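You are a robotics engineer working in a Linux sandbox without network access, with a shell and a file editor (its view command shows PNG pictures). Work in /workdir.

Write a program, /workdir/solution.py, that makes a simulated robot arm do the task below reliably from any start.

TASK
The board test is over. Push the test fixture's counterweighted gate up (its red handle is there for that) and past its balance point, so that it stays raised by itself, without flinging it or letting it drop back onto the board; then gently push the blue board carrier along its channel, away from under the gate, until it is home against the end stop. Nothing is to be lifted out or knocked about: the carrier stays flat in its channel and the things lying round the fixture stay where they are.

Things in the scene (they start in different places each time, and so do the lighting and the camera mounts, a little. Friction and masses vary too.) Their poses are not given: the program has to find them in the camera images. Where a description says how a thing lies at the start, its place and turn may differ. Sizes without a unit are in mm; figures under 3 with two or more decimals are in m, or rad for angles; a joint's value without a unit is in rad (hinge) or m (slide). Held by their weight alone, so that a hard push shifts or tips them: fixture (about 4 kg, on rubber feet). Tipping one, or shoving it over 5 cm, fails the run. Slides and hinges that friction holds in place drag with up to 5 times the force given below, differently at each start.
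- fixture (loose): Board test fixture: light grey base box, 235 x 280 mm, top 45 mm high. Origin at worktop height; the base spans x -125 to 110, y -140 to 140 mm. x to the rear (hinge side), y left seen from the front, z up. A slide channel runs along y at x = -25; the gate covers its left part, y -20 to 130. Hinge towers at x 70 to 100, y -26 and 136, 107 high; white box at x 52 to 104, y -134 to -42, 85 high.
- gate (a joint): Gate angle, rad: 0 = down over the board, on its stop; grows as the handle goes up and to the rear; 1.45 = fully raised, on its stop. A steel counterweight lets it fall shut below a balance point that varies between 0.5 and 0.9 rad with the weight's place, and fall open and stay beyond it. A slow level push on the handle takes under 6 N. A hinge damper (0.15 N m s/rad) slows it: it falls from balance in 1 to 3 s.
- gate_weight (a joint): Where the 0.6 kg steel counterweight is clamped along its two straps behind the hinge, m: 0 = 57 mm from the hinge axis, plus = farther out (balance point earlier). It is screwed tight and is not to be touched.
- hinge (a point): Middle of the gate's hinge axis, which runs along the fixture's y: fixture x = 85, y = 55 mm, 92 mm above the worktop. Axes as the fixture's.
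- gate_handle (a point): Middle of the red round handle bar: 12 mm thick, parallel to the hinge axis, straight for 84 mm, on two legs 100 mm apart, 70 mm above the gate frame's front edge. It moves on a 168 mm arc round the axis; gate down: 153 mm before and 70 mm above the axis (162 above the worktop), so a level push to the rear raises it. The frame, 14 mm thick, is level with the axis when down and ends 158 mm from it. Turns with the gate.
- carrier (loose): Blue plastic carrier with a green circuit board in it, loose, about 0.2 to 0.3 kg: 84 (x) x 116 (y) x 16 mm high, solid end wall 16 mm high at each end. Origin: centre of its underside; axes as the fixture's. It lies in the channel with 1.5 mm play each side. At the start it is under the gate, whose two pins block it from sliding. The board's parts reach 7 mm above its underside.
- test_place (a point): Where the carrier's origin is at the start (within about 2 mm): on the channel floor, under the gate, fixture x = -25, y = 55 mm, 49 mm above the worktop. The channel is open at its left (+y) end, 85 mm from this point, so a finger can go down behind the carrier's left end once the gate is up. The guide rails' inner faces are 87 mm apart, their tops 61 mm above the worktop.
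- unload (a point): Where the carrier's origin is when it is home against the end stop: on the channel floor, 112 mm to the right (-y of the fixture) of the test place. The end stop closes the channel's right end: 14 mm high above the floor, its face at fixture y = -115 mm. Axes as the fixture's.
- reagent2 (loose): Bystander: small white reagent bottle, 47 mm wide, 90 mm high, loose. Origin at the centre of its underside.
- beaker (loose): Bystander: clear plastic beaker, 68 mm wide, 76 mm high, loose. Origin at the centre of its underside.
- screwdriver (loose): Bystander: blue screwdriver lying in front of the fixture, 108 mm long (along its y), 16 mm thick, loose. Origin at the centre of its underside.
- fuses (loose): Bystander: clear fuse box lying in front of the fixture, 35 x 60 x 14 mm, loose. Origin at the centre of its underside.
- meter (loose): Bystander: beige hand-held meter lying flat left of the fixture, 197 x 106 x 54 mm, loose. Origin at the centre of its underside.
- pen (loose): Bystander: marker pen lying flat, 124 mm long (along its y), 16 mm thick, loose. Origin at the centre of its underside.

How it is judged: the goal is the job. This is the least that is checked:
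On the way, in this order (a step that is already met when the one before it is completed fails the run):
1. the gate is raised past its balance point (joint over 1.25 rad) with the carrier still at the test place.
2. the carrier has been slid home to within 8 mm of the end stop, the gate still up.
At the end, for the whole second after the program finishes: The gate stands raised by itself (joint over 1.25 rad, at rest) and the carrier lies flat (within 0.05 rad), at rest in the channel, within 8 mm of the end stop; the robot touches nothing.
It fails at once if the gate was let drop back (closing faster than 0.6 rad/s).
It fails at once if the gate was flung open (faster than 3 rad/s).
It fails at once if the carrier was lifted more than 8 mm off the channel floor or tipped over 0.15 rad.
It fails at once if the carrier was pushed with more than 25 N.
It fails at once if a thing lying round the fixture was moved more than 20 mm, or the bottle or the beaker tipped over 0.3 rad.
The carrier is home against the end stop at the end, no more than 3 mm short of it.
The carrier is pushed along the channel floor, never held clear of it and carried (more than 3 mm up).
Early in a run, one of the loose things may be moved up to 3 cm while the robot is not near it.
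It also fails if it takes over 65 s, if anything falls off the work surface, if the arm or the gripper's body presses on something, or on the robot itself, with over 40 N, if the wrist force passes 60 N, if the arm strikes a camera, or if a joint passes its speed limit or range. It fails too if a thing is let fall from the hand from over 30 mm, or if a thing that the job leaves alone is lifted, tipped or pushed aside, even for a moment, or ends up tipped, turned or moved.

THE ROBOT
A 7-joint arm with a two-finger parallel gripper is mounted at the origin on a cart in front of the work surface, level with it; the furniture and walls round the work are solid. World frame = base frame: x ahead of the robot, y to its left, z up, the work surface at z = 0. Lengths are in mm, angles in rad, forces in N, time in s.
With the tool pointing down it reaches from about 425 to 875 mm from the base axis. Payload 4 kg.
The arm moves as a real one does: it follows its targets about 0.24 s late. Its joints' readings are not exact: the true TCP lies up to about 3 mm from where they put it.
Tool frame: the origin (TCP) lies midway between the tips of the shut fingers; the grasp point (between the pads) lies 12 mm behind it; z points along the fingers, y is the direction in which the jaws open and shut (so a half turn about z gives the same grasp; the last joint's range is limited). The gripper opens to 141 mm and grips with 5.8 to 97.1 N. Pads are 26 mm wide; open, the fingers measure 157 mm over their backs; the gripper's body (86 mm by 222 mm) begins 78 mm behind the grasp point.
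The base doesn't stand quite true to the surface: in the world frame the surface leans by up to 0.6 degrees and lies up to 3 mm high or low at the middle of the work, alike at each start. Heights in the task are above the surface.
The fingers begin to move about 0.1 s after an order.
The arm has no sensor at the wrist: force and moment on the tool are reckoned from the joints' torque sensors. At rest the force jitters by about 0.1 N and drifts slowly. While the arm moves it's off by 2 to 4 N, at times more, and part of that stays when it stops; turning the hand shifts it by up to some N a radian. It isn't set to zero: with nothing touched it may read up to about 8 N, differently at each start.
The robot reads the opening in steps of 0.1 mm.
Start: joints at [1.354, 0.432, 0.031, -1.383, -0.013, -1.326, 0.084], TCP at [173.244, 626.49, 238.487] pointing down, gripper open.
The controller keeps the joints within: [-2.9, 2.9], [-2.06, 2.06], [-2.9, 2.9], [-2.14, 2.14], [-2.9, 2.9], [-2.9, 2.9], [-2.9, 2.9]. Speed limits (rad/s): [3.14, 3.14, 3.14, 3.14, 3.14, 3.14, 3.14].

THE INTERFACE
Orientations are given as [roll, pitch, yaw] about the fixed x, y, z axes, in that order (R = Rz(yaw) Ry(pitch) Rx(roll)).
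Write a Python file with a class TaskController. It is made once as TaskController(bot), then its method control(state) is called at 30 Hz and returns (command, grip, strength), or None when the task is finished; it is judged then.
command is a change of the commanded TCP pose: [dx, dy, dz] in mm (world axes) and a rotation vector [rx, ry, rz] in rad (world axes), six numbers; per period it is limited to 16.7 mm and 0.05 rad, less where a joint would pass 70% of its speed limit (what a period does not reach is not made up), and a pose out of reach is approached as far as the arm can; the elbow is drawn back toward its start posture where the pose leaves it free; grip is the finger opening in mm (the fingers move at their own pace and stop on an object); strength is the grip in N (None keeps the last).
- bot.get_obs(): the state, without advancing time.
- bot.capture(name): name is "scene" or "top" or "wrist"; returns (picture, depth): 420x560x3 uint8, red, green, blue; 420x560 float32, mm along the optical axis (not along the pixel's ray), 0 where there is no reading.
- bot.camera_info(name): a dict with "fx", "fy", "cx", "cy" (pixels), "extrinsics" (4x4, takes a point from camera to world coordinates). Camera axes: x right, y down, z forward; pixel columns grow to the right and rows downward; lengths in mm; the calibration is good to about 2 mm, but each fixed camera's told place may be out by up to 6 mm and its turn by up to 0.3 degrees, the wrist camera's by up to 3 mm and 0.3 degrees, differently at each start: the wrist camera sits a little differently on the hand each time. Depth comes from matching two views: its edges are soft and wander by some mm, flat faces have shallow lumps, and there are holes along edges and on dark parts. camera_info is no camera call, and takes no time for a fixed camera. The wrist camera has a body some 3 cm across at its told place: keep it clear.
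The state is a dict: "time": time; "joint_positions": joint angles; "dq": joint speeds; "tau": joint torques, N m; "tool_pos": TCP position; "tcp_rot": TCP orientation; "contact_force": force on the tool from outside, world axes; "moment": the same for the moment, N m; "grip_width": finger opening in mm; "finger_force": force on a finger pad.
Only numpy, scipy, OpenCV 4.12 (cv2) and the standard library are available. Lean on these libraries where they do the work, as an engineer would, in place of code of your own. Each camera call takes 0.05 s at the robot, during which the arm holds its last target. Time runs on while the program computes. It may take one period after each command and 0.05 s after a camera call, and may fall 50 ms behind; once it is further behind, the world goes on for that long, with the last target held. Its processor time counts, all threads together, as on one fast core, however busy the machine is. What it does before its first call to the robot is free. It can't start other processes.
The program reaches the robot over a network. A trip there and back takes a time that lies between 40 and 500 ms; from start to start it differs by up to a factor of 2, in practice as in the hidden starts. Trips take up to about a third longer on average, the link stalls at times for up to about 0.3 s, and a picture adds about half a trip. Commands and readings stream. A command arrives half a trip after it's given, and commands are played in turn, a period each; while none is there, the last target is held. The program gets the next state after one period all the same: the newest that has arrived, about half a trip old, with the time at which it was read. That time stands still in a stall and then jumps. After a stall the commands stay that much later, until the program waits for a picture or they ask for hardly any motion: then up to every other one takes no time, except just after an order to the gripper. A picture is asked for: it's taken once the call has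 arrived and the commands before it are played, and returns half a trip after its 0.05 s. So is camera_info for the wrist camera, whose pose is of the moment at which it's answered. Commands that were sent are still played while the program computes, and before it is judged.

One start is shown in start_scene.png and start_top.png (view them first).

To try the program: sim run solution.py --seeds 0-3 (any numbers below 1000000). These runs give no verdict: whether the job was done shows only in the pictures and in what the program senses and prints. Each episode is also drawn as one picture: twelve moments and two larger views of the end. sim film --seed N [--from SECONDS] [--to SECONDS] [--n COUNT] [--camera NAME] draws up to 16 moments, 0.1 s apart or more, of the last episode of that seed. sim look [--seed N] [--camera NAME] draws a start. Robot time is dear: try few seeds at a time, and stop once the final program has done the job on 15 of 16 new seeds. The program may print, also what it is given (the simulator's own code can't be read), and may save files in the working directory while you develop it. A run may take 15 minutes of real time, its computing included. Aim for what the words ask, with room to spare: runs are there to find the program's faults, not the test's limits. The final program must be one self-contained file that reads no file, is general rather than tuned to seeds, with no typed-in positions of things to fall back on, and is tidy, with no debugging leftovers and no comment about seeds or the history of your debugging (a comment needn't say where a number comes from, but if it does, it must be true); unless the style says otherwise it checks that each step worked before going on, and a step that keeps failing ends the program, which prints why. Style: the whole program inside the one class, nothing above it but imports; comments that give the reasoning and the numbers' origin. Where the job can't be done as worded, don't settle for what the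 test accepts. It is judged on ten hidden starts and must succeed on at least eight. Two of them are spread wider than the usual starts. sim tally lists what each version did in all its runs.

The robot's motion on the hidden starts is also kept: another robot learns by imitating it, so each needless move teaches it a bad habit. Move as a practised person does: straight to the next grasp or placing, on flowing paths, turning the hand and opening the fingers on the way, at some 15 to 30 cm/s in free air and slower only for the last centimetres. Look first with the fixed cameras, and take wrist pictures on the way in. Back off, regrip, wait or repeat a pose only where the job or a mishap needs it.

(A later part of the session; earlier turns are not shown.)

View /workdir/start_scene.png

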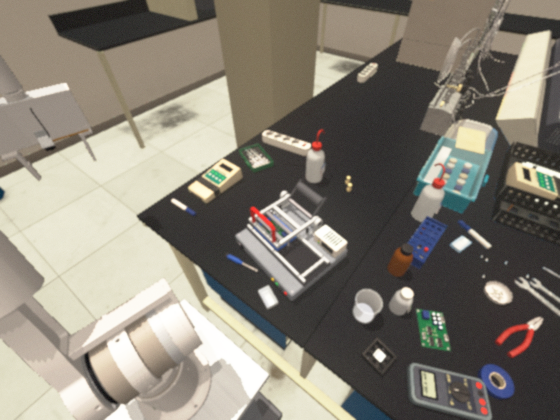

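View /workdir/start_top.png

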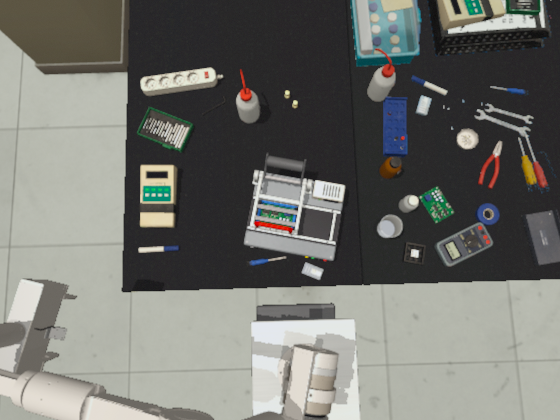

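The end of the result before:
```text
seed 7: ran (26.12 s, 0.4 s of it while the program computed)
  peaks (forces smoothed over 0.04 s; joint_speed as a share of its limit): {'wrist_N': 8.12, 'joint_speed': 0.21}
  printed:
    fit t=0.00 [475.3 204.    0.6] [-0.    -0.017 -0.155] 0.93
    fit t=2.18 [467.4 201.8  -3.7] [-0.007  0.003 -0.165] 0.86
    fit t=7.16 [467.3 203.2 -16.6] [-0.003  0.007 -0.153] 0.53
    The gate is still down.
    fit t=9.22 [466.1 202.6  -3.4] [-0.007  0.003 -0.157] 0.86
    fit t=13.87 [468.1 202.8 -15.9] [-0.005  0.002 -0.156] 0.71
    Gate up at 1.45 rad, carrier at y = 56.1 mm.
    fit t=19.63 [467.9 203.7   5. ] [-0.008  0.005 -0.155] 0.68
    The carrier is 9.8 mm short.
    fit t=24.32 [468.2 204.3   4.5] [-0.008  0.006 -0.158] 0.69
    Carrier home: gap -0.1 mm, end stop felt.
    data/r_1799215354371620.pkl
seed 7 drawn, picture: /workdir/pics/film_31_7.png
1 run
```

```bash
cd /workdir; sim run solution.py --seeds 1000-1007 --film; sim run solution.py --seeds 1008-1015 --film
```

```bash
cd /workdir; cat solution.py
```

```text
seed 1000: ran (14.21 s)
  peaks (forces smoothed over 0.04 s; joint_speed as a share of its limit): {'wrist_N': 8.21, 'joint_speed': 0.17}
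  printed:
    Gate up at 1.45 rad, carrier at y = 53.3 mm.
    Carrier home: gap 0.2 mm, end stop felt.
seed 1001: ran (14.44 s)
  peaks (forces smoothed over 0.04 s; joint_speed as a share of its limit): {'wrist_N': 8.2, 'joint_speed': 0.18}
  printed:
    Gate up at 1.45 rad, carrier at y = 53.4 mm.
    Carrier home: gap -0.0 mm, end stop felt.
seed 1002: ran (15.16 s, 0.06 s of it while the program computed)
  peaks (forces smoothed over 0.04 s; joint_speed as a share of its limit): {'wrist_N': 7.15, 'joint_speed': 0.18}
  printed:
    Gate up at 1.45 rad, carrier at y = 54.8 mm.
    Carrier home: gap -0.0 mm, end stop felt.
seed 1003: ran (14.31 s)
  peaks (forces smoothed over 0.04 s; joint_speed as a share of its limit): {'wrist_N': 8.31, 'joint_speed': 0.16}
  printed:
    Gate up at 1.45 rad, carrier at y = 55.7 mm.
    Carrier home: gap -0.3 mm, end stop felt.
seed 1004: ran (14.37 s, 0.21 s of it while the program computed)
  peaks (forces smoothed over 0.04 s; joint_speed as a share of its limit): {'wrist_N': 7.92, 'joint_speed': 0.16}
  printed:
    Gate up at 1.45 rad, carrier at y = 56.3 mm.
    Carrier home: gap -0.0 mm, end stop felt.
seed 1005: ran (14.81 s, 0.29 s of it while the program computed)
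  peaks (forces smoothed over 0.04 s; joint_speed as a share of its limit): {'wrist_N': 7.76, 'joint_speed': 0.16}
  printed:
    Gate up at 1.45 rad, carrier at y = 56.3 mm.
    Carrier home: gap -0.5 mm, end stop felt.
seed 1006: ran (14.88 s, 0.07 s of it while the program computed)
  peaks (forces smoothed over 0.04 s; joint_speed as a share of its limit): {'wrist_N': 7.06, 'joint_speed': 0.15}
  printed:
    Gate up at 1.45 rad, carrier at y = 53.9 mm.
    Carrier home: gap -0.7 mm, end stop felt.
seed 1007: ran (14.64 s, 0.17 s of it while the program computed)
  peaks (forces smoothed over 0.04 s; joint_speed as a share of its limit): {'wrist_N': 8.55, 'joint_speed': 0.15}
  printed:
    Gate up at 1.45 rad, carrier at y = 55.8 mm.
    Carrier home: gap -0.0 mm, end stop felt.
seed 1000 drawn, picture: /workdir/pics/film_39_1000.png
seed 1001 drawn, picture: /workdir/pics/film_39_1001.png
seed 1002 drawn, picture: /workdir/pics/film_39_1002.png
seed 1003 drawn, picture: /workdir/pics/film_39_1003.png
seed 1004 drawn, picture: /workdir/pics/film_39_1004.png
seed 1005 drawn, picture: /workdir/pics/film_39_1005.png
seed 1006 drawn, picture: /workdir/pics/film_39_1006.png
seed 1007 drawn, picture: /workdir/pics/film_39_1007.png
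8 run
seed 1008: ran (15.1 s)
  peaks (forces smoothed over 0.04 s; joint_speed as a share of its limit): {'wrist_N': 8.07, 'joint_speed': 0.19}
  printed:
    Gate up at 1.45 rad, carrier at y = 56.3 mm.
    Carrier home: gap -0.7 mm, end stop felt.
seed 1009: ran (14.8 s, 0.2 s of it while the program computed)
  peaks (forces smoothed over 0.04 s; joint_speed as a share of its limit): {'wrist_N': 7.28, 'joint_speed': 0.15}
  printed:
    Gate up at 1.45 rad, carrier at y = 55.0 mm.
    Carrier home: gap -0.2 mm, end stop felt.
seed 1010: ran (14.13 s, 0.07 s of it while the program computed)
  peaks (forces smoothed over 0.04 s; joint_speed as a share of its limit): {'wrist_N': 7.6, 'joint_speed': 0.17}
  printed:
    Gate up at 1.45 rad, carrier at y = 55.9 mm.
    Carrier home: gap -0.3 mm, end stop felt.
seed 1011: ran (14.67 s, 0.1 s of it while the program computed)
  peaks (forces smoothed over 0.04 s; joint_speed as a share of its limit): {'wrist_N': 8.45, 'joint_speed': 0.18}
  printed:
    Gate up at 1.45 rad, carrier at y = 54.3 mm.
    Carrier home: gap 0.0 mm, end stop felt.
seed 1012: ran (15.05 s, 0.21 s of it while the program computed)
  peaks (forces smoothed over 0.04 s; joint_speed as a share of its limit): {'wrist_N': 7.73, 'joint_speed': 0.18}
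  printed:
    Gate up at 1.45 rad, carrier at y = 55.1 mm.
    Carrier home: gap -0.3 mm, end stop felt.
seed 1013: ran (15.23 s, 0.05 s of it while the program computed)
  peaks (forces smoothed over 0.04 s; joint_speed as a share of its limit): {'wrist_N': 9.28, 'joint_speed': 0.17}
  printed:
    Gate up at 1.45 rad, carrier at y = 53.6 mm.
    Carrier home: gap -0.2 mm, end stop felt.
seed 1014: ran (14.38 s, 0.07 s of it while the program computed)
  peaks (forces smoothed over 0.04 s; joint_speed as a share of its limit): {'wrist_N': 7.53, 'joint_speed': 0.16}
  printed:
    Gate up at 1.45 rad, carrier at y = 53.0 mm.
    Carrier home: gap 0.2 mm, end stop felt.
seed 1015: ran (14.6 s, 0.28 s of it while the program computed)
  peaks (forces smoothed over 0.04 s; joint_speed as a share of its limit): {'wrist_N': 7.36, 'joint_speed': 0.15}
  printed:
    Gate up at 1.45 rad, carrier at y = 53.9 mm.
    Carrier home: gap -0.4 mm, end stop felt.
seed 1008 drawn, picture: /workdir/pics/film_47_1008.png
seed 1009 drawn, picture: /workdir/pics/film_47_1009.png
seed 1010 drawn, picture: /workdir/pics/film_47_1010.png
seed 1011 drawn, picture: /workdir/pics/film_47_1011.png
seed 1012 drawn, picture: /workdir/pics/film_47_1012.png
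seed 1013 drawn, picture: /workdir/pics/film_47_1013.png
seed 1014 drawn, picture: /workdir/pics/film_47_1014.png
seed 1015 drawn, picture: /workdir/pics/film_47_1015.png
8 run
```

```text
import cv2
import numpy as np
from scipy.interpolate import CubicHermiteSpline
from scipy.ndimage import map_coordinates
from scipy.optimize import least_squares
from scipy.spatial.transform import Rotation


class TaskController:
    """Raises the fixture's gate and slides the carrier home, both with the shut fingers.

    The job is one generator that yields a command per period. Paths are laid out in the
    fixture's frame (mm; x to the rear, y to the left), which is found by fitting a box model of
    the fixture to depth pictures. The jaws' direction stays along the fixture's y throughout,
    so that the hand's narrow side faces the gate. A hand pose is [x, y, z, lean, yaw] in the
    world; a positive lean tips the wrist toward the fixture's rear.
    """

    class Failure(Exception):
        """A step went wrong in a way that trying again will not mend."""

    PERIOD = 1 / 30

    # The commanded TCP at the start, from the task sheet. Until the arm first moves it hangs
    # 5 mm below that, so the reading can't serve as the datum for the commands.
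    START_TCP = np.array([173.244, 626.49, 238.487])

    # Arm lengths, fitted to joint and TCP readings. At the elbow's limit (2.14 rad) the wrist
    # is about 466 mm from the shoulder, which matters because the fixture stands close by.
    SHOULDER = np.array([0.0, 0.0, 242.8])
    WRIST_TO_TCP = 361.7
    MIN_WRIST_DISTANCE = 467.0

    # Shut fingers: half the pads' width (task sheet), and half their thickness over both backs
    # near the tip (157 mm over the backs less 141 mm of opening, plus a little taper).
    FINGER_HALF_WIDTH = 13.0
    FINGER_HALF_THICKNESS = 8.5

    # Fixture, from the task sheet.
    HINGE = np.array([85.0, 55.0, 92.0])
    HANDLE_DOWN = np.array([-68.0, 55.0, 162.0])
    HANDLE_RADIUS = 6.0
    GATE_OPEN = 1.45
    FLOOR_Z = 49.0
    STOP_Y = -115.0
    CARRIER_LENGTH = 116.0
    CARRIER_START_Y = 55.0

    # Model boxes (x0, x1, y0, y1, z0, z1): task sheet sizes, with the widths of the bars and
    # rails read off wrist camera point clouds.
    BODY_BOXES = (
        (-400, 400, -400, 400, -50, 0),     # worktop
        (-125, 110, -140, 140, 0, 45),      # base
        (-68.5, 18.5, -140, 140, 0, 49),    # channel floor
        (-78.5, -68.5, -137, 137, 0, 61),   # rails
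        (18.5, 28.5, -137, 137, 0, 61),
        (-68.5, 18.5, -124, -115, 0, 63),   # end stop
        (52, 104, -134, -42, 0, 85),        # white box
        (70, 100, -32, -20, 0, 105),        # hinge towers, their rounded tops averaged
        (70, 100, 130, 142, 0, 105),
    )
    GATE_BOXES = (                          # as they lie with the gate down
        (-73, 95, -16, -6, 85, 99),         # frame sides
        (-73, 95, 116, 126, 85, 99),
        (-73, -62, -16, 126, 85, 99),       # frame front and cross bars
        (16, 28, -16, 126, 85, 99),
        (-50, -38, -16, 126, 85, 93),
        (-14, -2, -16, 126, 85, 93),
        (-73.5, -62.5, 2, 108, 156.5, 167.5),   # handle and its legs
        (-73.5, -62.5, -0.5, 10.5, 99, 162),
        (-73.5, -62.5, 99.5, 110.5, 99, 162),
    )
    GRID_CORNER = np.array([-170.0, -180.0, -30.0])
    GRID_SHAPE = (171, 181, 116)
    GRID_STEP = 2.0

    # Gate stroke: gate angle, how far the fingertip reaches below the handle's middle, speed.
    # The pads grip the handle, and a finger that slid down it would lock the gate, so the tip
    # starts deep and creeps up the handle all the way: friction then helps to lift. The depths
    # also keep the tip some 5 mm outside the 158 mm circle of the frame, which runs ahead by
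    # itself after the balance point. The negative angle is a run-up along the same arc that
    # leaves 9 mm of air for errors; 1.12 rad is well past the latest balance point (0.9 rad).
    GATE_STROKE = ((-0.15, 19, 70), (0.0, 20, 65), (0.2, 17, 95), (0.45, 13, 125),
                   (0.7, 9, 135), (0.95, 6.5, 130), (1.07, 3.5, 110), (1.12, -2, 90))
    GATE_FORCE_LIMIT = 22.0     # N; the gate takes under 6, the fixture weighs about 40
    GATE_UP = 1.38              # rad; only from here on is there room for the hand

    # Carrier push. The line lies 18 mm in front of the channel's middle and the hand leans to
    # the front where reach allows: the wrist camera, 67 mm to the rear of the fingers and
    # level with the top of the raised gate, then clears the gate's pegs (x = 41) and frame.
    # The tip runs half way up the 16 mm end wall.
    PUSH_X = -43.0
    PUSH_Z = FLOOR_Z + 8.0
    PUSH_LEAN = -0.08
    MAX_PUSH_LEAN = 0.11        # rad to the rear; any more and the camera meets the frame (x = 59)
    PUSH_REACH = CARRIER_LENGTH / 2 + FINGER_HALF_THICKNESS     # carrier's middle to the TCP
    DESCENT_GAP = 12.0          # mm of air behind the carrier on the way down
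    PUSH_FORCE_LIMIT = 12.0     # N; sliding takes about 1, the job allows 25
    CREEP_SPEED = 7.0           # mm/s; the arm yields at about 2 N/mm and answers 0.5 s late
    CREEP_ZONE = 4.0            # mm before the expected stop: the wrist camera's error
    HOME_TOLERANCE = 2.5        # mm; the job allows 3

    def __init__(self, bot):
        self.bot = bot
        self.body_field = self._distance_field(self.BODY_BOXES)
        self.gate_field = self._distance_field(self.GATE_BOXES)
        self.shut_field = np.minimum(self.body_field, self.gate_field)
        self.state = None
        self.pose = None        # commanded hand pose
        self.velocity = np.zeros(5)
        self.mount = None       # wrist camera in the tool frame, 4x4
        self.origin = None      # fixture frame in the world
        self.axes = None
        self.job = self._job()

    def control(self, state):
        self.state = state
        try:
            # The fingers shut on the way out and stay shut, firmly enough to act as one.
            return next(self.job), 0.0, 40.0
        except StopIteration:
            return None
        except self.Failure as reason:
            print(f"Stopped: {reason}")
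            return None

    # ------------------------------------------------------------------ the job

    def _job(self):
        self._read_start()
        self._find_fixture()
        carrier_y = yield from self._raise_gate()
        yield from self._slide_carrier(carrier_y)

    def _raise_gate(self):
        """Leaves the gate up and the hand over the channel; returns the carrier's y."""
        stroke = [(self._tip_at_handle(angle, depth), speed) for angle, depth, speed in self.GATE_STROKE]
        tips = [tip for tip, _ in stroke]
        for _ in range(2):
            # The exact fix is taken last thing before the handle, as the fixture may have been
            # moved since the first picture; the tip is still higher than any part of it. A
            # picture's moment is known only to about 0.1 s, so the lagging arm must catch up.
            yield from self._follow(self._travel_to((-110, 105, 184), self._lean_for(tips)))
            yield from self._hold(0.2)
            self._refit(self._look("wrist")[0], self.shut_field)

            # Swoop in from the left, and leave upward, clear of the frame's top (z = 250).
            swoop = [((-109, 101, 176), 120), ((-104, 78, 142), 150)]
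            path = self._lay(swoop + stroke + [((59, 61, 272), 100)], self._lean_for(tips))
            if (yield from self._follow(path, self._force_guard(self.GATE_FORCE_LIMIT))):
                yield from self._ease_off()
                raise self.Failure("the gate resists far more than it should")

            # Back over the gate and down toward the carrier's left end. Down to z = 125 the
            # hand is clear of the gate both when it is shut and when it is past its balance.
            x, y = self.PUSH_X, self.CARRIER_START_Y + self.PUSH_REACH + self.DESCENT_GAP
            yield from self._follow(self._lay(
                [((22, 88, 275), 220), ((x + 10, y - 7, 250), 200), ((x, y, 200), 190), ((x, y, 125), 100)],
                self._push_lean()))
            angle, carrier_y = yield from self._await_gate()
            if angle > self.GATE_UP:
                print(f"Gate up at {angle:.2f} rad, carrier at y = {carrier_y:.1f} mm.")
                return carrier_y
            if angle > 0.1:
                raise self.Failure(f"the gate hangs at {angle:.2f} rad")
            print("The gate is still down.")
            self.velocity = np.zeros(5)
            yield from self._follow(self._lay([((x, y, 150), 150), ((x, y, 190), 100)], self.pose[3]))
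        raise self.Failure("the gate would not stay up")

    def _await_gate(self):
        """Gate angle and carrier's y, once the gate is at either stop or has had 3 s to get there."""
        for _ in range(6):
            points, colours = self._survey()
            angle = self._gate_angle(points)
            if not 0.1 < angle <= self.GATE_UP:
                break
            yield from self._hold(0.3)
        return angle, self._carrier_y(points, colours)

    def _slide_carrier(self, carrier_y):
        """Pushes until the end stop is felt, lets go, and checks the result in a picture."""
        home_y = self.STOP_Y + self.CARRIER_LENGTH / 2
        x, z = self.PUSH_X, self.PUSH_Z
        for _ in range(3):
            felt = yield from self._push(carrier_y + self.PUSH_REACH, home_y + self.PUSH_REACH)
            # Back off level before rising: the pads' friction could lift the carrier's end.
            y = self._to_fixture(self.pose[:3])[1]
            self.velocity = np.zeros(5)
            yield from self._follow(self._lay(
                [((x, y + 3, z), 60), ((x, y + 14, z + 1), 70), ((x, y + 21, z + 20), 150),
                 ((x, y + 21, z + 60), 150), ((x, y + 21, z + 85), 0)], self.pose[3]))
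            points, colours = self._survey()
            if self._gate_angle(points) < self.GATE_UP:
                raise self.Failure("the gate is no longer up")
            carrier_y = self._carrier_y(points, colours)
            gap = carrier_y - home_y
            if gap < self.HOME_TOLERANCE:
                print(f"Carrier home: gap {gap:.1f} mm, end stop {'felt' if felt else 'not felt'}.")
                return
            print(f"The carrier is {gap:.1f} mm short.")
        raise self.Failure("the carrier does not go home")

    def _push(self, touch_y, stop_y):
        """One push, given the fingers' y at the carrier and at the stop. True if the stop was felt."""
        x, z, lean = self.PUSH_X, self.PUSH_Z, self._push_lean()
        clear_y = touch_y + self.DESCENT_GAP
        creep_y = min(stop_y + self.CREEP_ZONE, touch_y)
        path = [((x, clear_y, z + 35), 130), ((x, clear_y - 1, z + 8), 50), ((x, touch_y + 4, z + 0.5), 35)]
        if touch_y - creep_y > 70:
            path += [((x, touch_y - 4, z), 35), ((x, touch_y - 30, z), 90),
                     ((x, creep_y + 30, z), 90), ((x, creep_y + 3, z), 20)]
        path.append(((x, creep_y, z), self.CREEP_SPEED))
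        if (yield from self._follow(self._lay(path, lean), self._force_guard(self.PUSH_FORCE_LIMIT))):
            yield from self._ease_off()
            print("Met resistance before the end stop.")
            return False

        # The readings are still those of free sliding here, since they trail the commands.
        # The finger's own sensor is far quieter than the wrist force and reads half the push.
        sliding = self.state["finger_force"]
        return (yield from self._follow(self._lay([((x, stop_y - 8, z), self.CREEP_SPEED)], lean),
                                        lambda: self.state["finger_force"] > sliding + 1.5))

    # ------------------------------------------------------------------ geometry

    def _to_world(self, points):
        return self.axes.apply(points) + self.origin

    def _to_fixture(self, points):
        return self.axes.apply(points - self.origin, inverse=True)

    def _swing(self, points, angle):
        """Points turned with the gate by the angle."""
        return Rotation.from_euler("y", angle).apply(points - self.HINGE) + self.HINGE

    def _tip_at_handle(self, angle, depth):
        offset = (self.HANDLE_RADIUS + self.FINGER_HALF_WIDTH, 0, depth)
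        return self._swing(self.HANDLE_DOWN, angle) - offset

    def _yaw(self):
        return self.axes.as_euler("xyz")[2]

    @staticmethod
    def _orientation(lean, yaw):
        return Rotation.from_euler("xyz", [np.pi, lean, yaw])

    def _lean_for(self, tips, wanted=0.0, most=0.3):
        """The lean nearest the wanted one at which the elbow need not fold past its limit."""
        from_shoulder = self._to_world(np.array(tips, float)) - self.SHOULDER
        for lean in np.arange(wanted, most, 0.005):
            wrists = from_shoulder - self._orientation(lean, self._yaw()).apply([0, 0, self.WRIST_TO_TCP])
            if np.linalg.norm(wrists, axis=1).min() >= self.MIN_WRIST_DISTANCE:
                return lean
        raise self.Failure("the fixture stands too close to the robot")

    def _push_lean(self):
        line = [(self.PUSH_X, y, self.PUSH_Z) for y in (5, 70, 135)]
        return self._lean_for(line, self.PUSH_LEAN, self.MAX_PUSH_LEAN)

    # ------------------------------------------------------------------ motion

    def _lay(self, tips_and_speeds, lean):
        """Waypoints (hand pose, speed) for fingertip places in the fixture's frame."""
        return [(np.r_[self._to_world(np.array(tip, float)), lean, self._yaw()], speed)
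                for tip, speed in tips_and_speeds]

    def _travel_to(self, tip, lean):
        """A straight run at up to 290 mm/s that ends softly, the hand turning on the way."""
        (goal, _), = self._lay([(tip, 0)], lean)
        step = goal - self.pose
        cruise = np.clip(np.linalg.norm(step[:3]), 100.0, 290.0)
        return [(self.pose + 0.1 * step, cruise), (self.pose + 0.84 * step, cruise),
                (self.pose + 0.99 * step, 0.17 * cruise), (goal, 0.0)]

    def _follow(self, waypoints, interrupt=lambda: False):
        """Flows through the waypoints from the present pose and velocity. True if interrupted."""
        poses = np.array([self.pose] + [pose for pose, _ in waypoints])
        speeds = np.array([np.linalg.norm(self.velocity[:3])] + [speed for _, speed in waypoints])
        chords = np.diff(poses, axis=0)
        lengths = np.maximum(np.linalg.norm(chords[:, :3], axis=1), 1e-3)
        headings = chords / lengths[:, None]
        # Each inner tangent is that of a parabola through the waypoint and its two neighbours.
        share = (lengths[1:] / (lengths[1:] + lengths[:-1]))[:, None]
        tangents = np.vstack([share * headings[:-1] + (1 - share) * headings[1:], headings[-1]])
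        times = np.r_[0, np.cumsum(2 * lengths / (speeds[:-1] + speeds[1:]))]
        curve = CubicHermiteSpline(times, poses, np.vstack([self.velocity, tangents * speeds[1:, None]]))
        for time in np.linspace(0, times[-1], max(1, round(times[-1] / self.PERIOD)) + 1)[1:]:
            if interrupt():
                return True
            pose = curve(time)
            turn = self._orientation(*pose[3:]) * self._orientation(*self.pose[3:]).inv()
            command = np.r_[pose[:3] - self.pose[:3], turn.as_rotvec()]
            self.pose, self.velocity = pose, curve(time, 1)
            yield command
        return False

    def _hold(self, seconds):
        self.velocity = np.zeros(5)
        for _ in range(round(seconds / self.PERIOD)):
            yield np.zeros(6)

    def _ease_off(self):
        """Takes the target, which runs ahead of the arm, back to where the hand is."""
        self.velocity = np.zeros(5)
        yield from self._follow([(np.r_[self.state["tool_pos"], self.pose[3:]], 300)])

    def _force_guard(self, limit):
        """A test for the wrist force having changed by the limit from now; it has no true zero."""
        rest = self.state["contact_force"]
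        return lambda: np.linalg.norm(self.state["contact_force"] - rest) > limit

    # ------------------------------------------------------------------ vision

    @staticmethod
    def _tool_matrix(state):
        matrix = np.eye(4)
        matrix[:3, :3] = Rotation.from_euler("xyz", state["tcp_rot"]).as_matrix()
        matrix[:3, 3] = state["tool_pos"]
        return matrix

    def _read_start(self):
        """The commanded pose, and the wrist camera's mount, read while the arm is at rest."""
        self.pose = np.r_[self.START_TCP, 0.0, self.state["tcp_rot"][2]]
        self.wrist_info = self.bot.camera_info("wrist")
        self.mount = np.linalg.inv(self._tool_matrix(self.bot.get_obs())) @ self.wrist_info["extrinsics"]

    def _look(self, camera):
        """World points and their colours from one picture, less the hand's own points."""
        picture, depth = self.bot.capture(camera)
        info = self.wrist_info if camera == "wrist" else self.bot.camera_info(camera)
        rows, columns = np.nonzero(depth > 0)
        z = depth[rows, columns]
        points = np.column_stack([(columns - info["cx"]) / info["fx"] * z,
                                  (rows - info["cy"]) / info["fy"] * z, z, np.ones_like(z)])
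        colours = picture[rows, columns].astype(np.float32)
        if camera != "wrist":
            return points @ info["extrinsics"][:3].T, colours
        # In the tool frame the hand lies behind the TCP (z < 0) and reaches to x = 27.
        points = points @ self.mount.T
        scene = (points[:, 0] > 32) | (points[:, 2] > 10)
        return points[scene] @ self._tool_matrix(self.bot.get_obs())[:3].T, colours[scene]

    def _survey(self):
        """Wrist picture taken while the hand rises or sinks, as points in the fixture's frame.

        The picture's uncertain moment then spoils only the height, so the fixture's frame is
        renewed in all but that.
        """
        channel = np.array([self.PUSH_X, self.CARRIER_START_Y, self.FLOOR_Z])
        height = self._to_world(channel)[2]
        points, colours = self._look("wrist")
        self._refit(points, self.body_field)
        local = self._to_fixture(points)
        self.origin[2] += height - self._to_world(channel)[2]
        return local, colours

    def _distance_field(self, boxes):
        """Signed distance to a union of boxes, on the model's grid."""
        grid = np.ix_(*[corner + self.GRID_STEP * np.arange(count, dtype=np.float32)
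                        for corner, count in zip(self.GRID_CORNER, self.GRID_SHAPE)])
        field = np.full(self.GRID_SHAPE, np.inf, np.float32)
        for box in boxes:
            x, y, z = [np.maximum(low - axis, axis - high)
                       for axis, low, high in zip(grid, box[::2], box[1::2])]
            outside = np.sqrt(sum(np.maximum(d, 0) ** 2 for d in (x, y, z)))
            field = np.minimum(field, outside + np.minimum(np.maximum(np.maximum(x, y), z), 0))
        return field

    def _distance(self, field, points):
        index = (points - self.GRID_CORNER).T / self.GRID_STEP
        return map_coordinates(field, index, order=1, cval=50.0)

    @staticmethod
    def _thin(points, count):
        return points[np.linspace(0, len(points) - 1, min(count, len(points))).astype(int)]

    def _find_fixture(self):
        """First fix, from a fixed camera.

        Bottle caps are red too, so each red patch at the handle's height is tried as the handle,
        at every heading, and the try that explains the most of the depth round it wins.
        """
        for camera in ("top", "scene"):
            points, colours = self._look(camera)
            red = (colours[:, 0] > 1.7 * colours[:, 1:].max(axis=1)) & (colours[:, 0] > 45)
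            patch = points[red & (np.abs(points[:, 2] - self.HANDLE_DOWN[2]) < 25)
                           & (np.abs(points[:, :2]).max(axis=1) < 1000)]
            cells = ((patch[:, :2] + 1000) / 10).astype(int)
            plan = np.zeros((200, 200), np.uint8)
            plan[tuple(cells.T)] = 1
            labels = cv2.connectedComponents(cv2.dilate(plan, np.ones((2, 2), np.uint8)))[1][tuple(cells.T)]
            raised = points[(points[:, 2] > 30) & (points[:, 2] < 180)]
            best = 0
            for label in np.flatnonzero(np.bincount(labels) >= 15):
                handle = np.r_[patch[labels == label, :2].mean(axis=0), self.HANDLE_DOWN[2]]
                near = raised[np.abs(raised - handle).max(axis=1) < 270] - handle
                sample = self._thin(near, 400)
                for yaw in np.arange(-np.pi, np.pi, 0.1):
                    axes = Rotation.from_euler("z", yaw)
                    local = axes.apply(sample, inverse=True) + self.HANDLE_DOWN
                    score = len(near) * np.mean(np.abs(self._distance(self.shut_field, local)) < 7)
                    if score > best:
                        best, self.axes, self.origin = score, axes, handle - axes.apply(self.HANDLE_DOWN)
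            if best and self._fit(points, self.shut_field, (6.0,)) > 0.6:
                return
        raise self.Failure("neither fixed camera shows the fixture with its gate down")

    def _fit(self, points, field, scales):
        """Moves the fixture frame onto the points, at ever finer outlier scales (mm).

        Returns the share of the points on the fixture that the model then explains.
        """
        points = points[::5]
        for scale in scales:
            local = self._to_fixture(points)
            margin = 5 * scale
            over_base = ((local > [-125 - margin, -140 - margin, 15])
                         & (local < [110 + margin, 140 + margin, 180])).all(axis=1)
            local = local[over_base]
            if len(local) < 200:
                return 0.0
            # Most points lie on level faces and say nothing about x and y, so those by the
            # upright faces get half of the sample.
            here = self._distance(field, local)
            upright = (self._distance(field, local + [0, 0, 1]) - here < 0.5) & (np.abs(here) < 3 * scale)
            sample = np.vstack([self._thin(local[upright], 700), self._thin(local[~upright], 700)])

            # Turns are scaled by 150 mm, the fixture's radius, to weigh like the shifts.
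            def residuals(change):
                turn = Rotation.from_rotvec(change[3:] / 150)
                return self._distance(field, turn.apply(sample - change[:3], inverse=True))

            def jacobian(change):
                base = residuals(change)
                return np.column_stack([residuals(change + 0.2 * step) - base for step in np.eye(6)]) / 0.2

            fit = least_squares(residuals, np.zeros(6), jacobian, loss="cauchy", f_scale=scale,
                                x_scale=5.0, ftol=1e-4, max_nfev=15)
            self.origin = self._to_world(fit.x[:3])
            self.axes = self.axes * Rotation.from_rotvec(fit.x[3:] / 150)
        return np.mean(np.abs(self._distance(field, self._to_fixture(points[over_base]))) < 3 * scale)

    def _refit(self, points, field):
        """Exact fix from a wrist picture. A true fit explains 0.7 to 0.9 of the points."""
        if self._fit(points, field, (6.0, 3.0, 1.5)) < 0.4:
            raise self.Failure("the wrist picture does not match the fixture")

    def _gate_angle(self, points):
        """The angle at which the gate's model meets the most points in the space it sweeps."""
        x, y, z = (points[::5] - self.HINGE).T
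        radius = np.hypot(x, z)
        swept = self._thin(points[::5][(z > -12) & (radius > 40) & (radius < 180) & (np.abs(y) < 75)], 400)
        angles = np.arange(0, self.GATE_OPEN + 0.05, 0.025)
        scores = [np.exp(-(self._distance(self.gate_field, self._swing(swept, -angle)) / 2) ** 2).sum()
                  for angle in angles]
        if max(scores) < 20:
            raise self.Failure("the gate is not to be seen")
        return angles[np.argmax(scores)]

    def _carrier_y(self, points, colours):
        """The middle between the ends of the blue rim, whose top is at z = 65 in the channel."""
        red, green, blue = colours.T
        rim = points[(blue > 1.7 * red) & (blue > 1.25 * green) & (blue > 40)]
        rim = rim[((rim > [-69, -140, 58]) & (rim < [19, 140, 68])).all(axis=1)]
        if len(rim) < 100:
            raise self.Failure("the carrier is not to be seen in its channel")
        return np.percentile(rim[:, 1], [1, 99]).mean()
```

```bash
cd /workdir; python3 - <<'E'
import cv2,glob,numpy as np
fs=sorted(glob.glob('pics/film_*_10??.png'),key=lambda f:f[-8:])
t=[]
for f in fs:
    im=cv2.imread(f); t.append(np.hstack([cv2.resize(im[675:985,130:560],None,fx=.7,fy=.7),cv2.resize(im[730:1010,720:1080],(200,217))]))
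cv2.imwrite('pics/a.png',np.vstack([np.hstack(t[i:i+4]) for i in range(0,16,4)]))
E
for s in 1000 1001 1003 1007 1010 1014; do sim film --seed $s --from 5.2 --to 6.7 --n 16 --camera scene; done; sim tally
```

View /workdir/pics/a.png

```text
picture: /workdir/pics/part_1_1000.png
picture: /workdir/pics/part_2_1001.png
picture: /workdir/pics/part_3_1003.png
picture: /workdir/pics/part_4_1007.png
picture: /workdir/pics/part_5_1010.png
picture: /workdir/pics/part_6_1014.png
version 1, probe.py: 4 runs, on seeds 0-3; peak wrist force 1 N, highest fall 0 mm, largest shift of a thing to be left alone 0 mm
version 2, probe2.py: 1 runs, on seeds 2; peak wrist force 21 N, highest fall 0 mm, largest shift of a thing to be left alone 0 mm
version 3, probe.py: 16 runs, on seeds 4-19; peak wrist force 1 N, highest fall 0 mm, largest shift of a thing to be left alone 0 mm
version 4, dev.py: 1 runs, on seeds 2; peak wrist force 40 N, highest fall 0 mm, largest shift of a thing to be left alone 0 mm
version 5, dev.py: 3 runs, on seeds 0-2; peak wrist force 8 N, highest fall 0 mm, largest shift of a thing to be left alone 0 mm
version 6, dev.py: 4 runs, on seeds 16-19; peak wrist force 8 N, highest fall 0 mm, largest shift of a thing to be left alone 0 mm
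version 7, stress.py: 1 runs, on seeds 5; peak wrist force 8 N, highest fall 0 mm, largest shift of a thing to be left alone 0 mm
version 8, stress.py: 1 runs, on seeds 7; peak wrist force 8 N, highest fall 0 mm, largest shift of a thing to be left alone 0 mm
version 9, solution.py as it stands: 16 runs, on seeds 1000-1015; peak wrist force 9 N, highest fall 0 mm, largest shift of a thing to be left alone 0 mm
```

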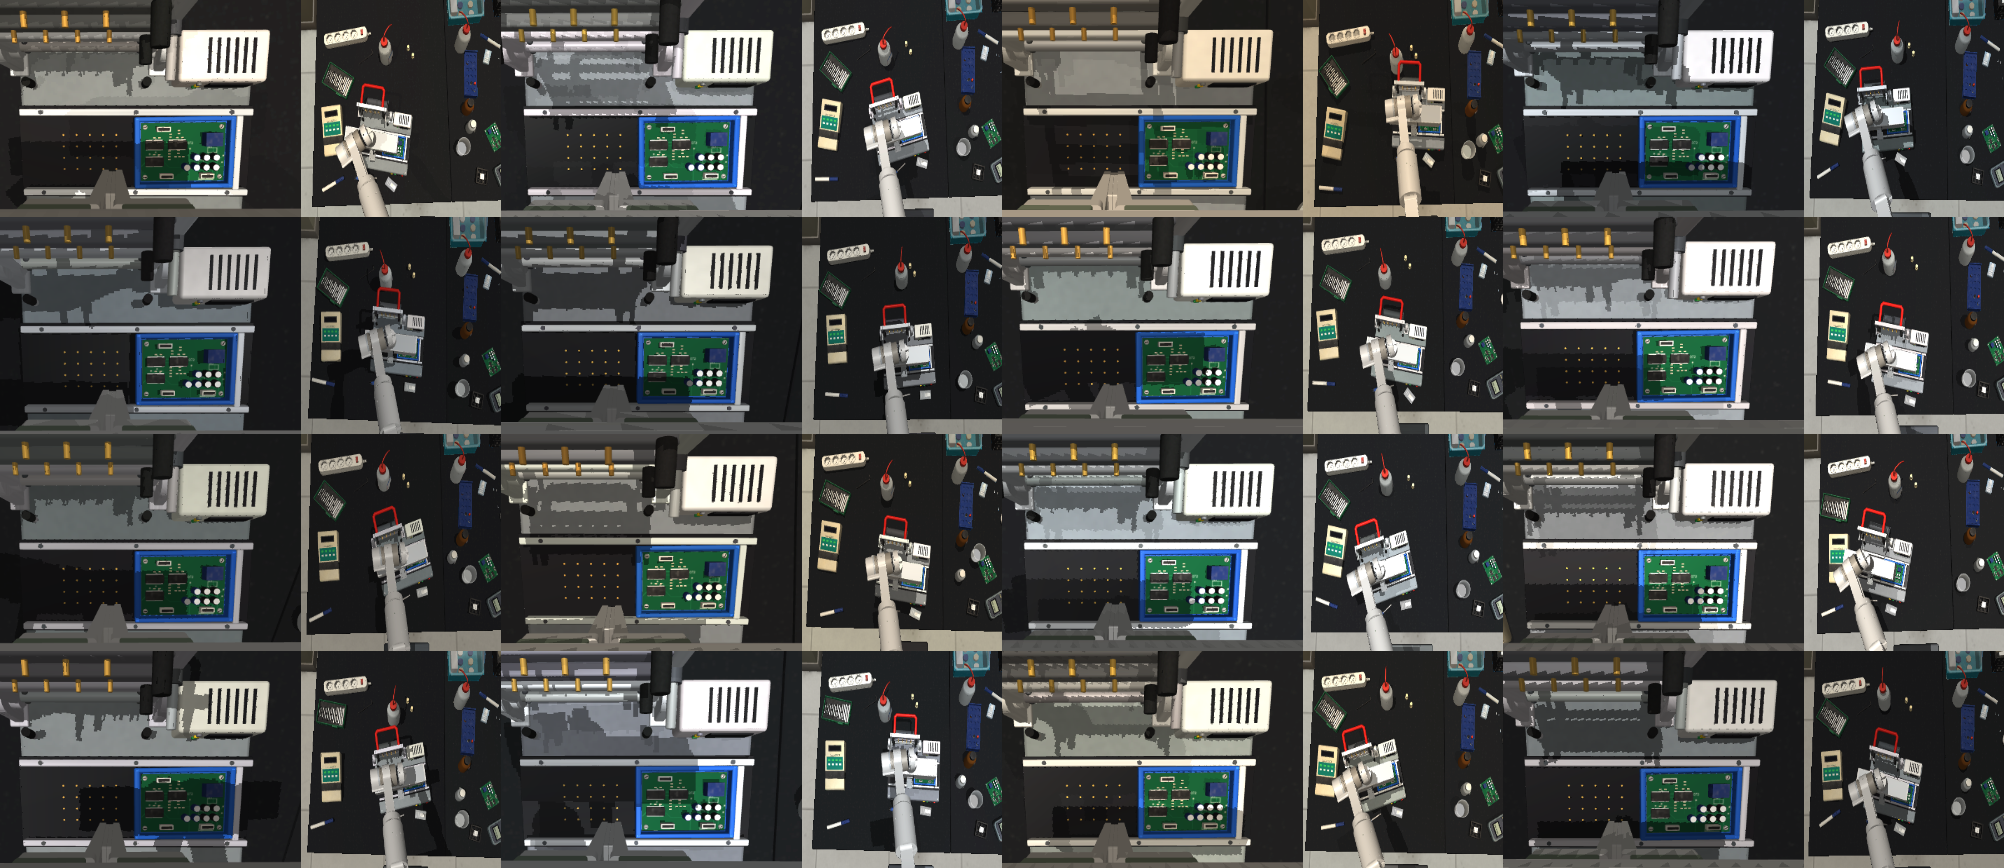

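```bash
cd /workdir; python3 - <<'E'
import cv2,glob,numpy as np
rows=[]
for f in sorted(glob.glob('pics/part_[1-6]_10*.png')):
    im=cv2.imread(f); h,w=im.shape[0]//4,im.shape[1]//4
    t=[im[r*h+int(.2*h):r*h+int(.68*h),c*w+int(.36*w):c*w+int(.66*w)] for r in range(4) for c in range(4)]
    rows.append(cv2.resize(np.hstack(t[3:]),(1980,182),interpolation=cv2.INTER_CUBIC))
print(im.shape); cv2.imwrite('pics/a.png',np.vstack(rows))
E
```

View /workdir/pics/a.png

```text
(900, 1200, 3)
```

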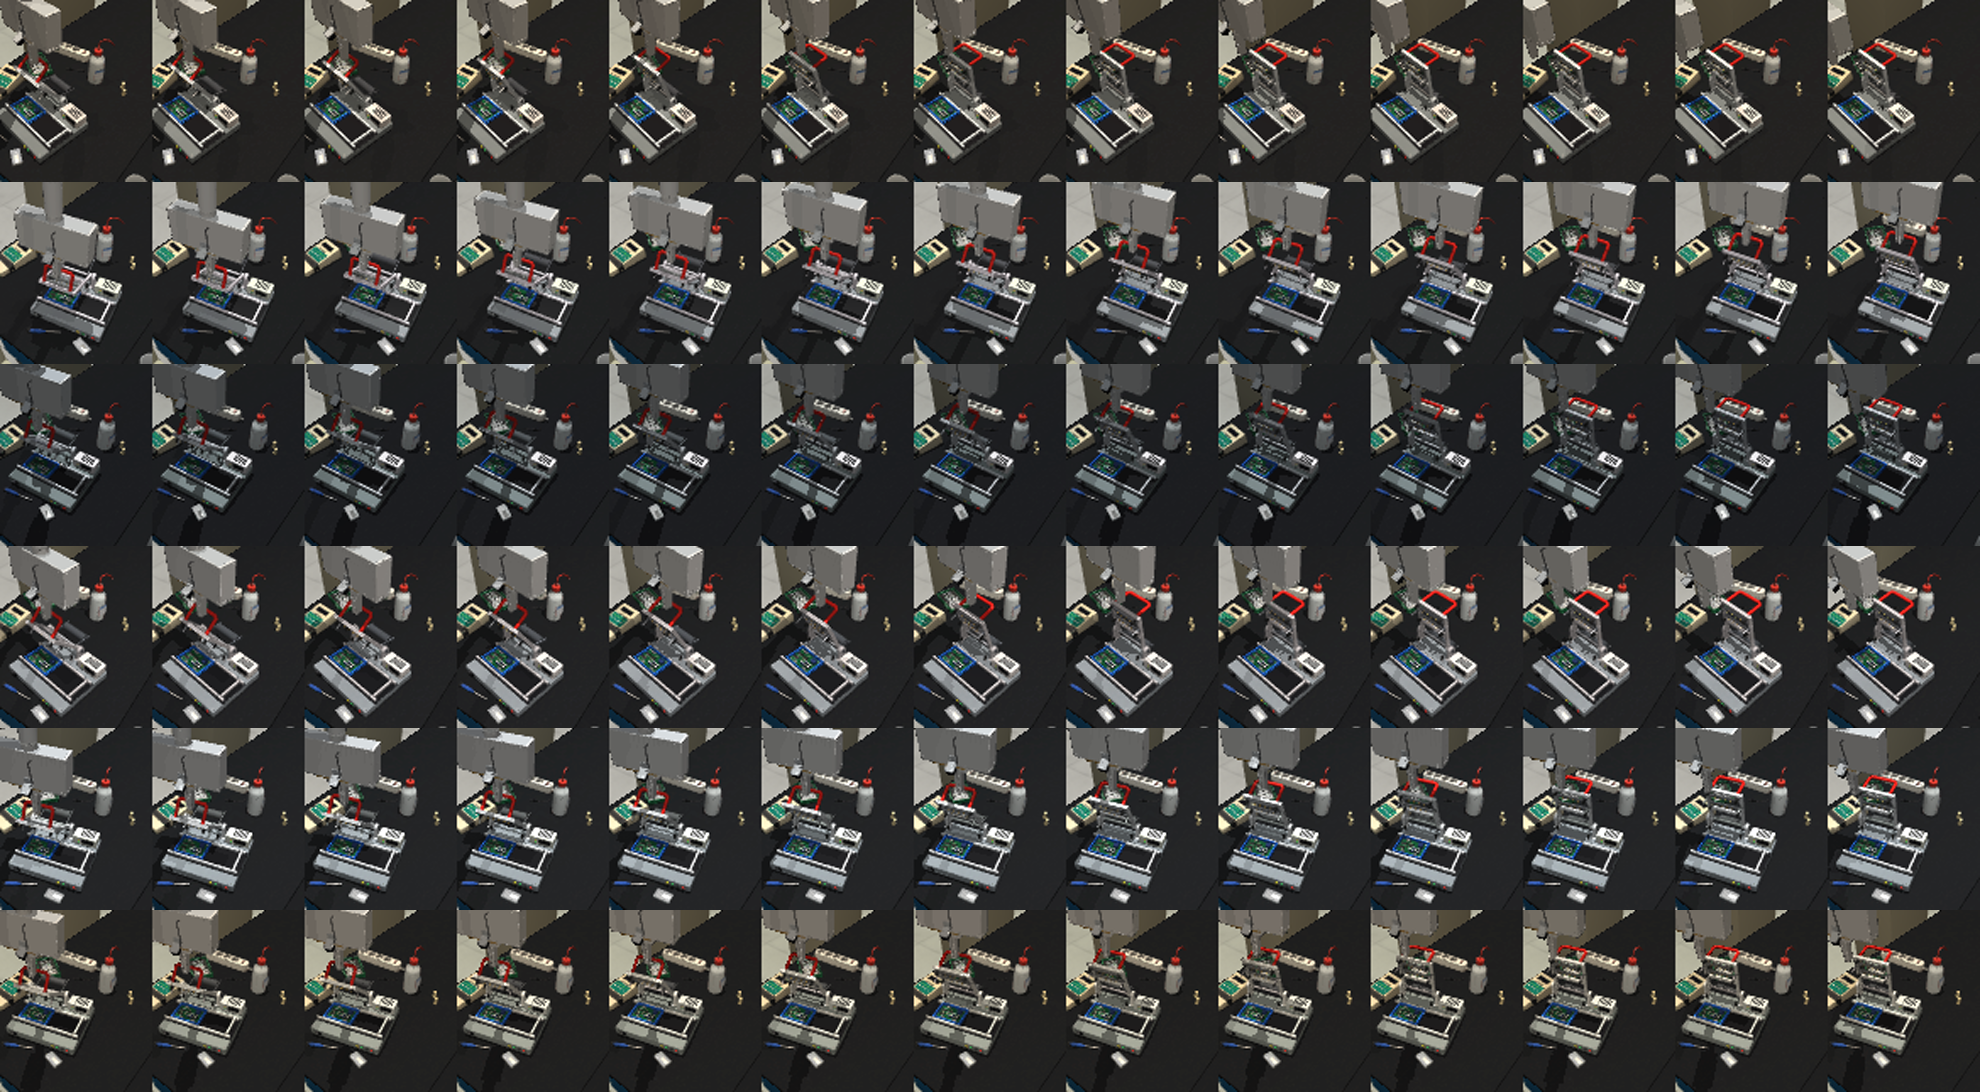

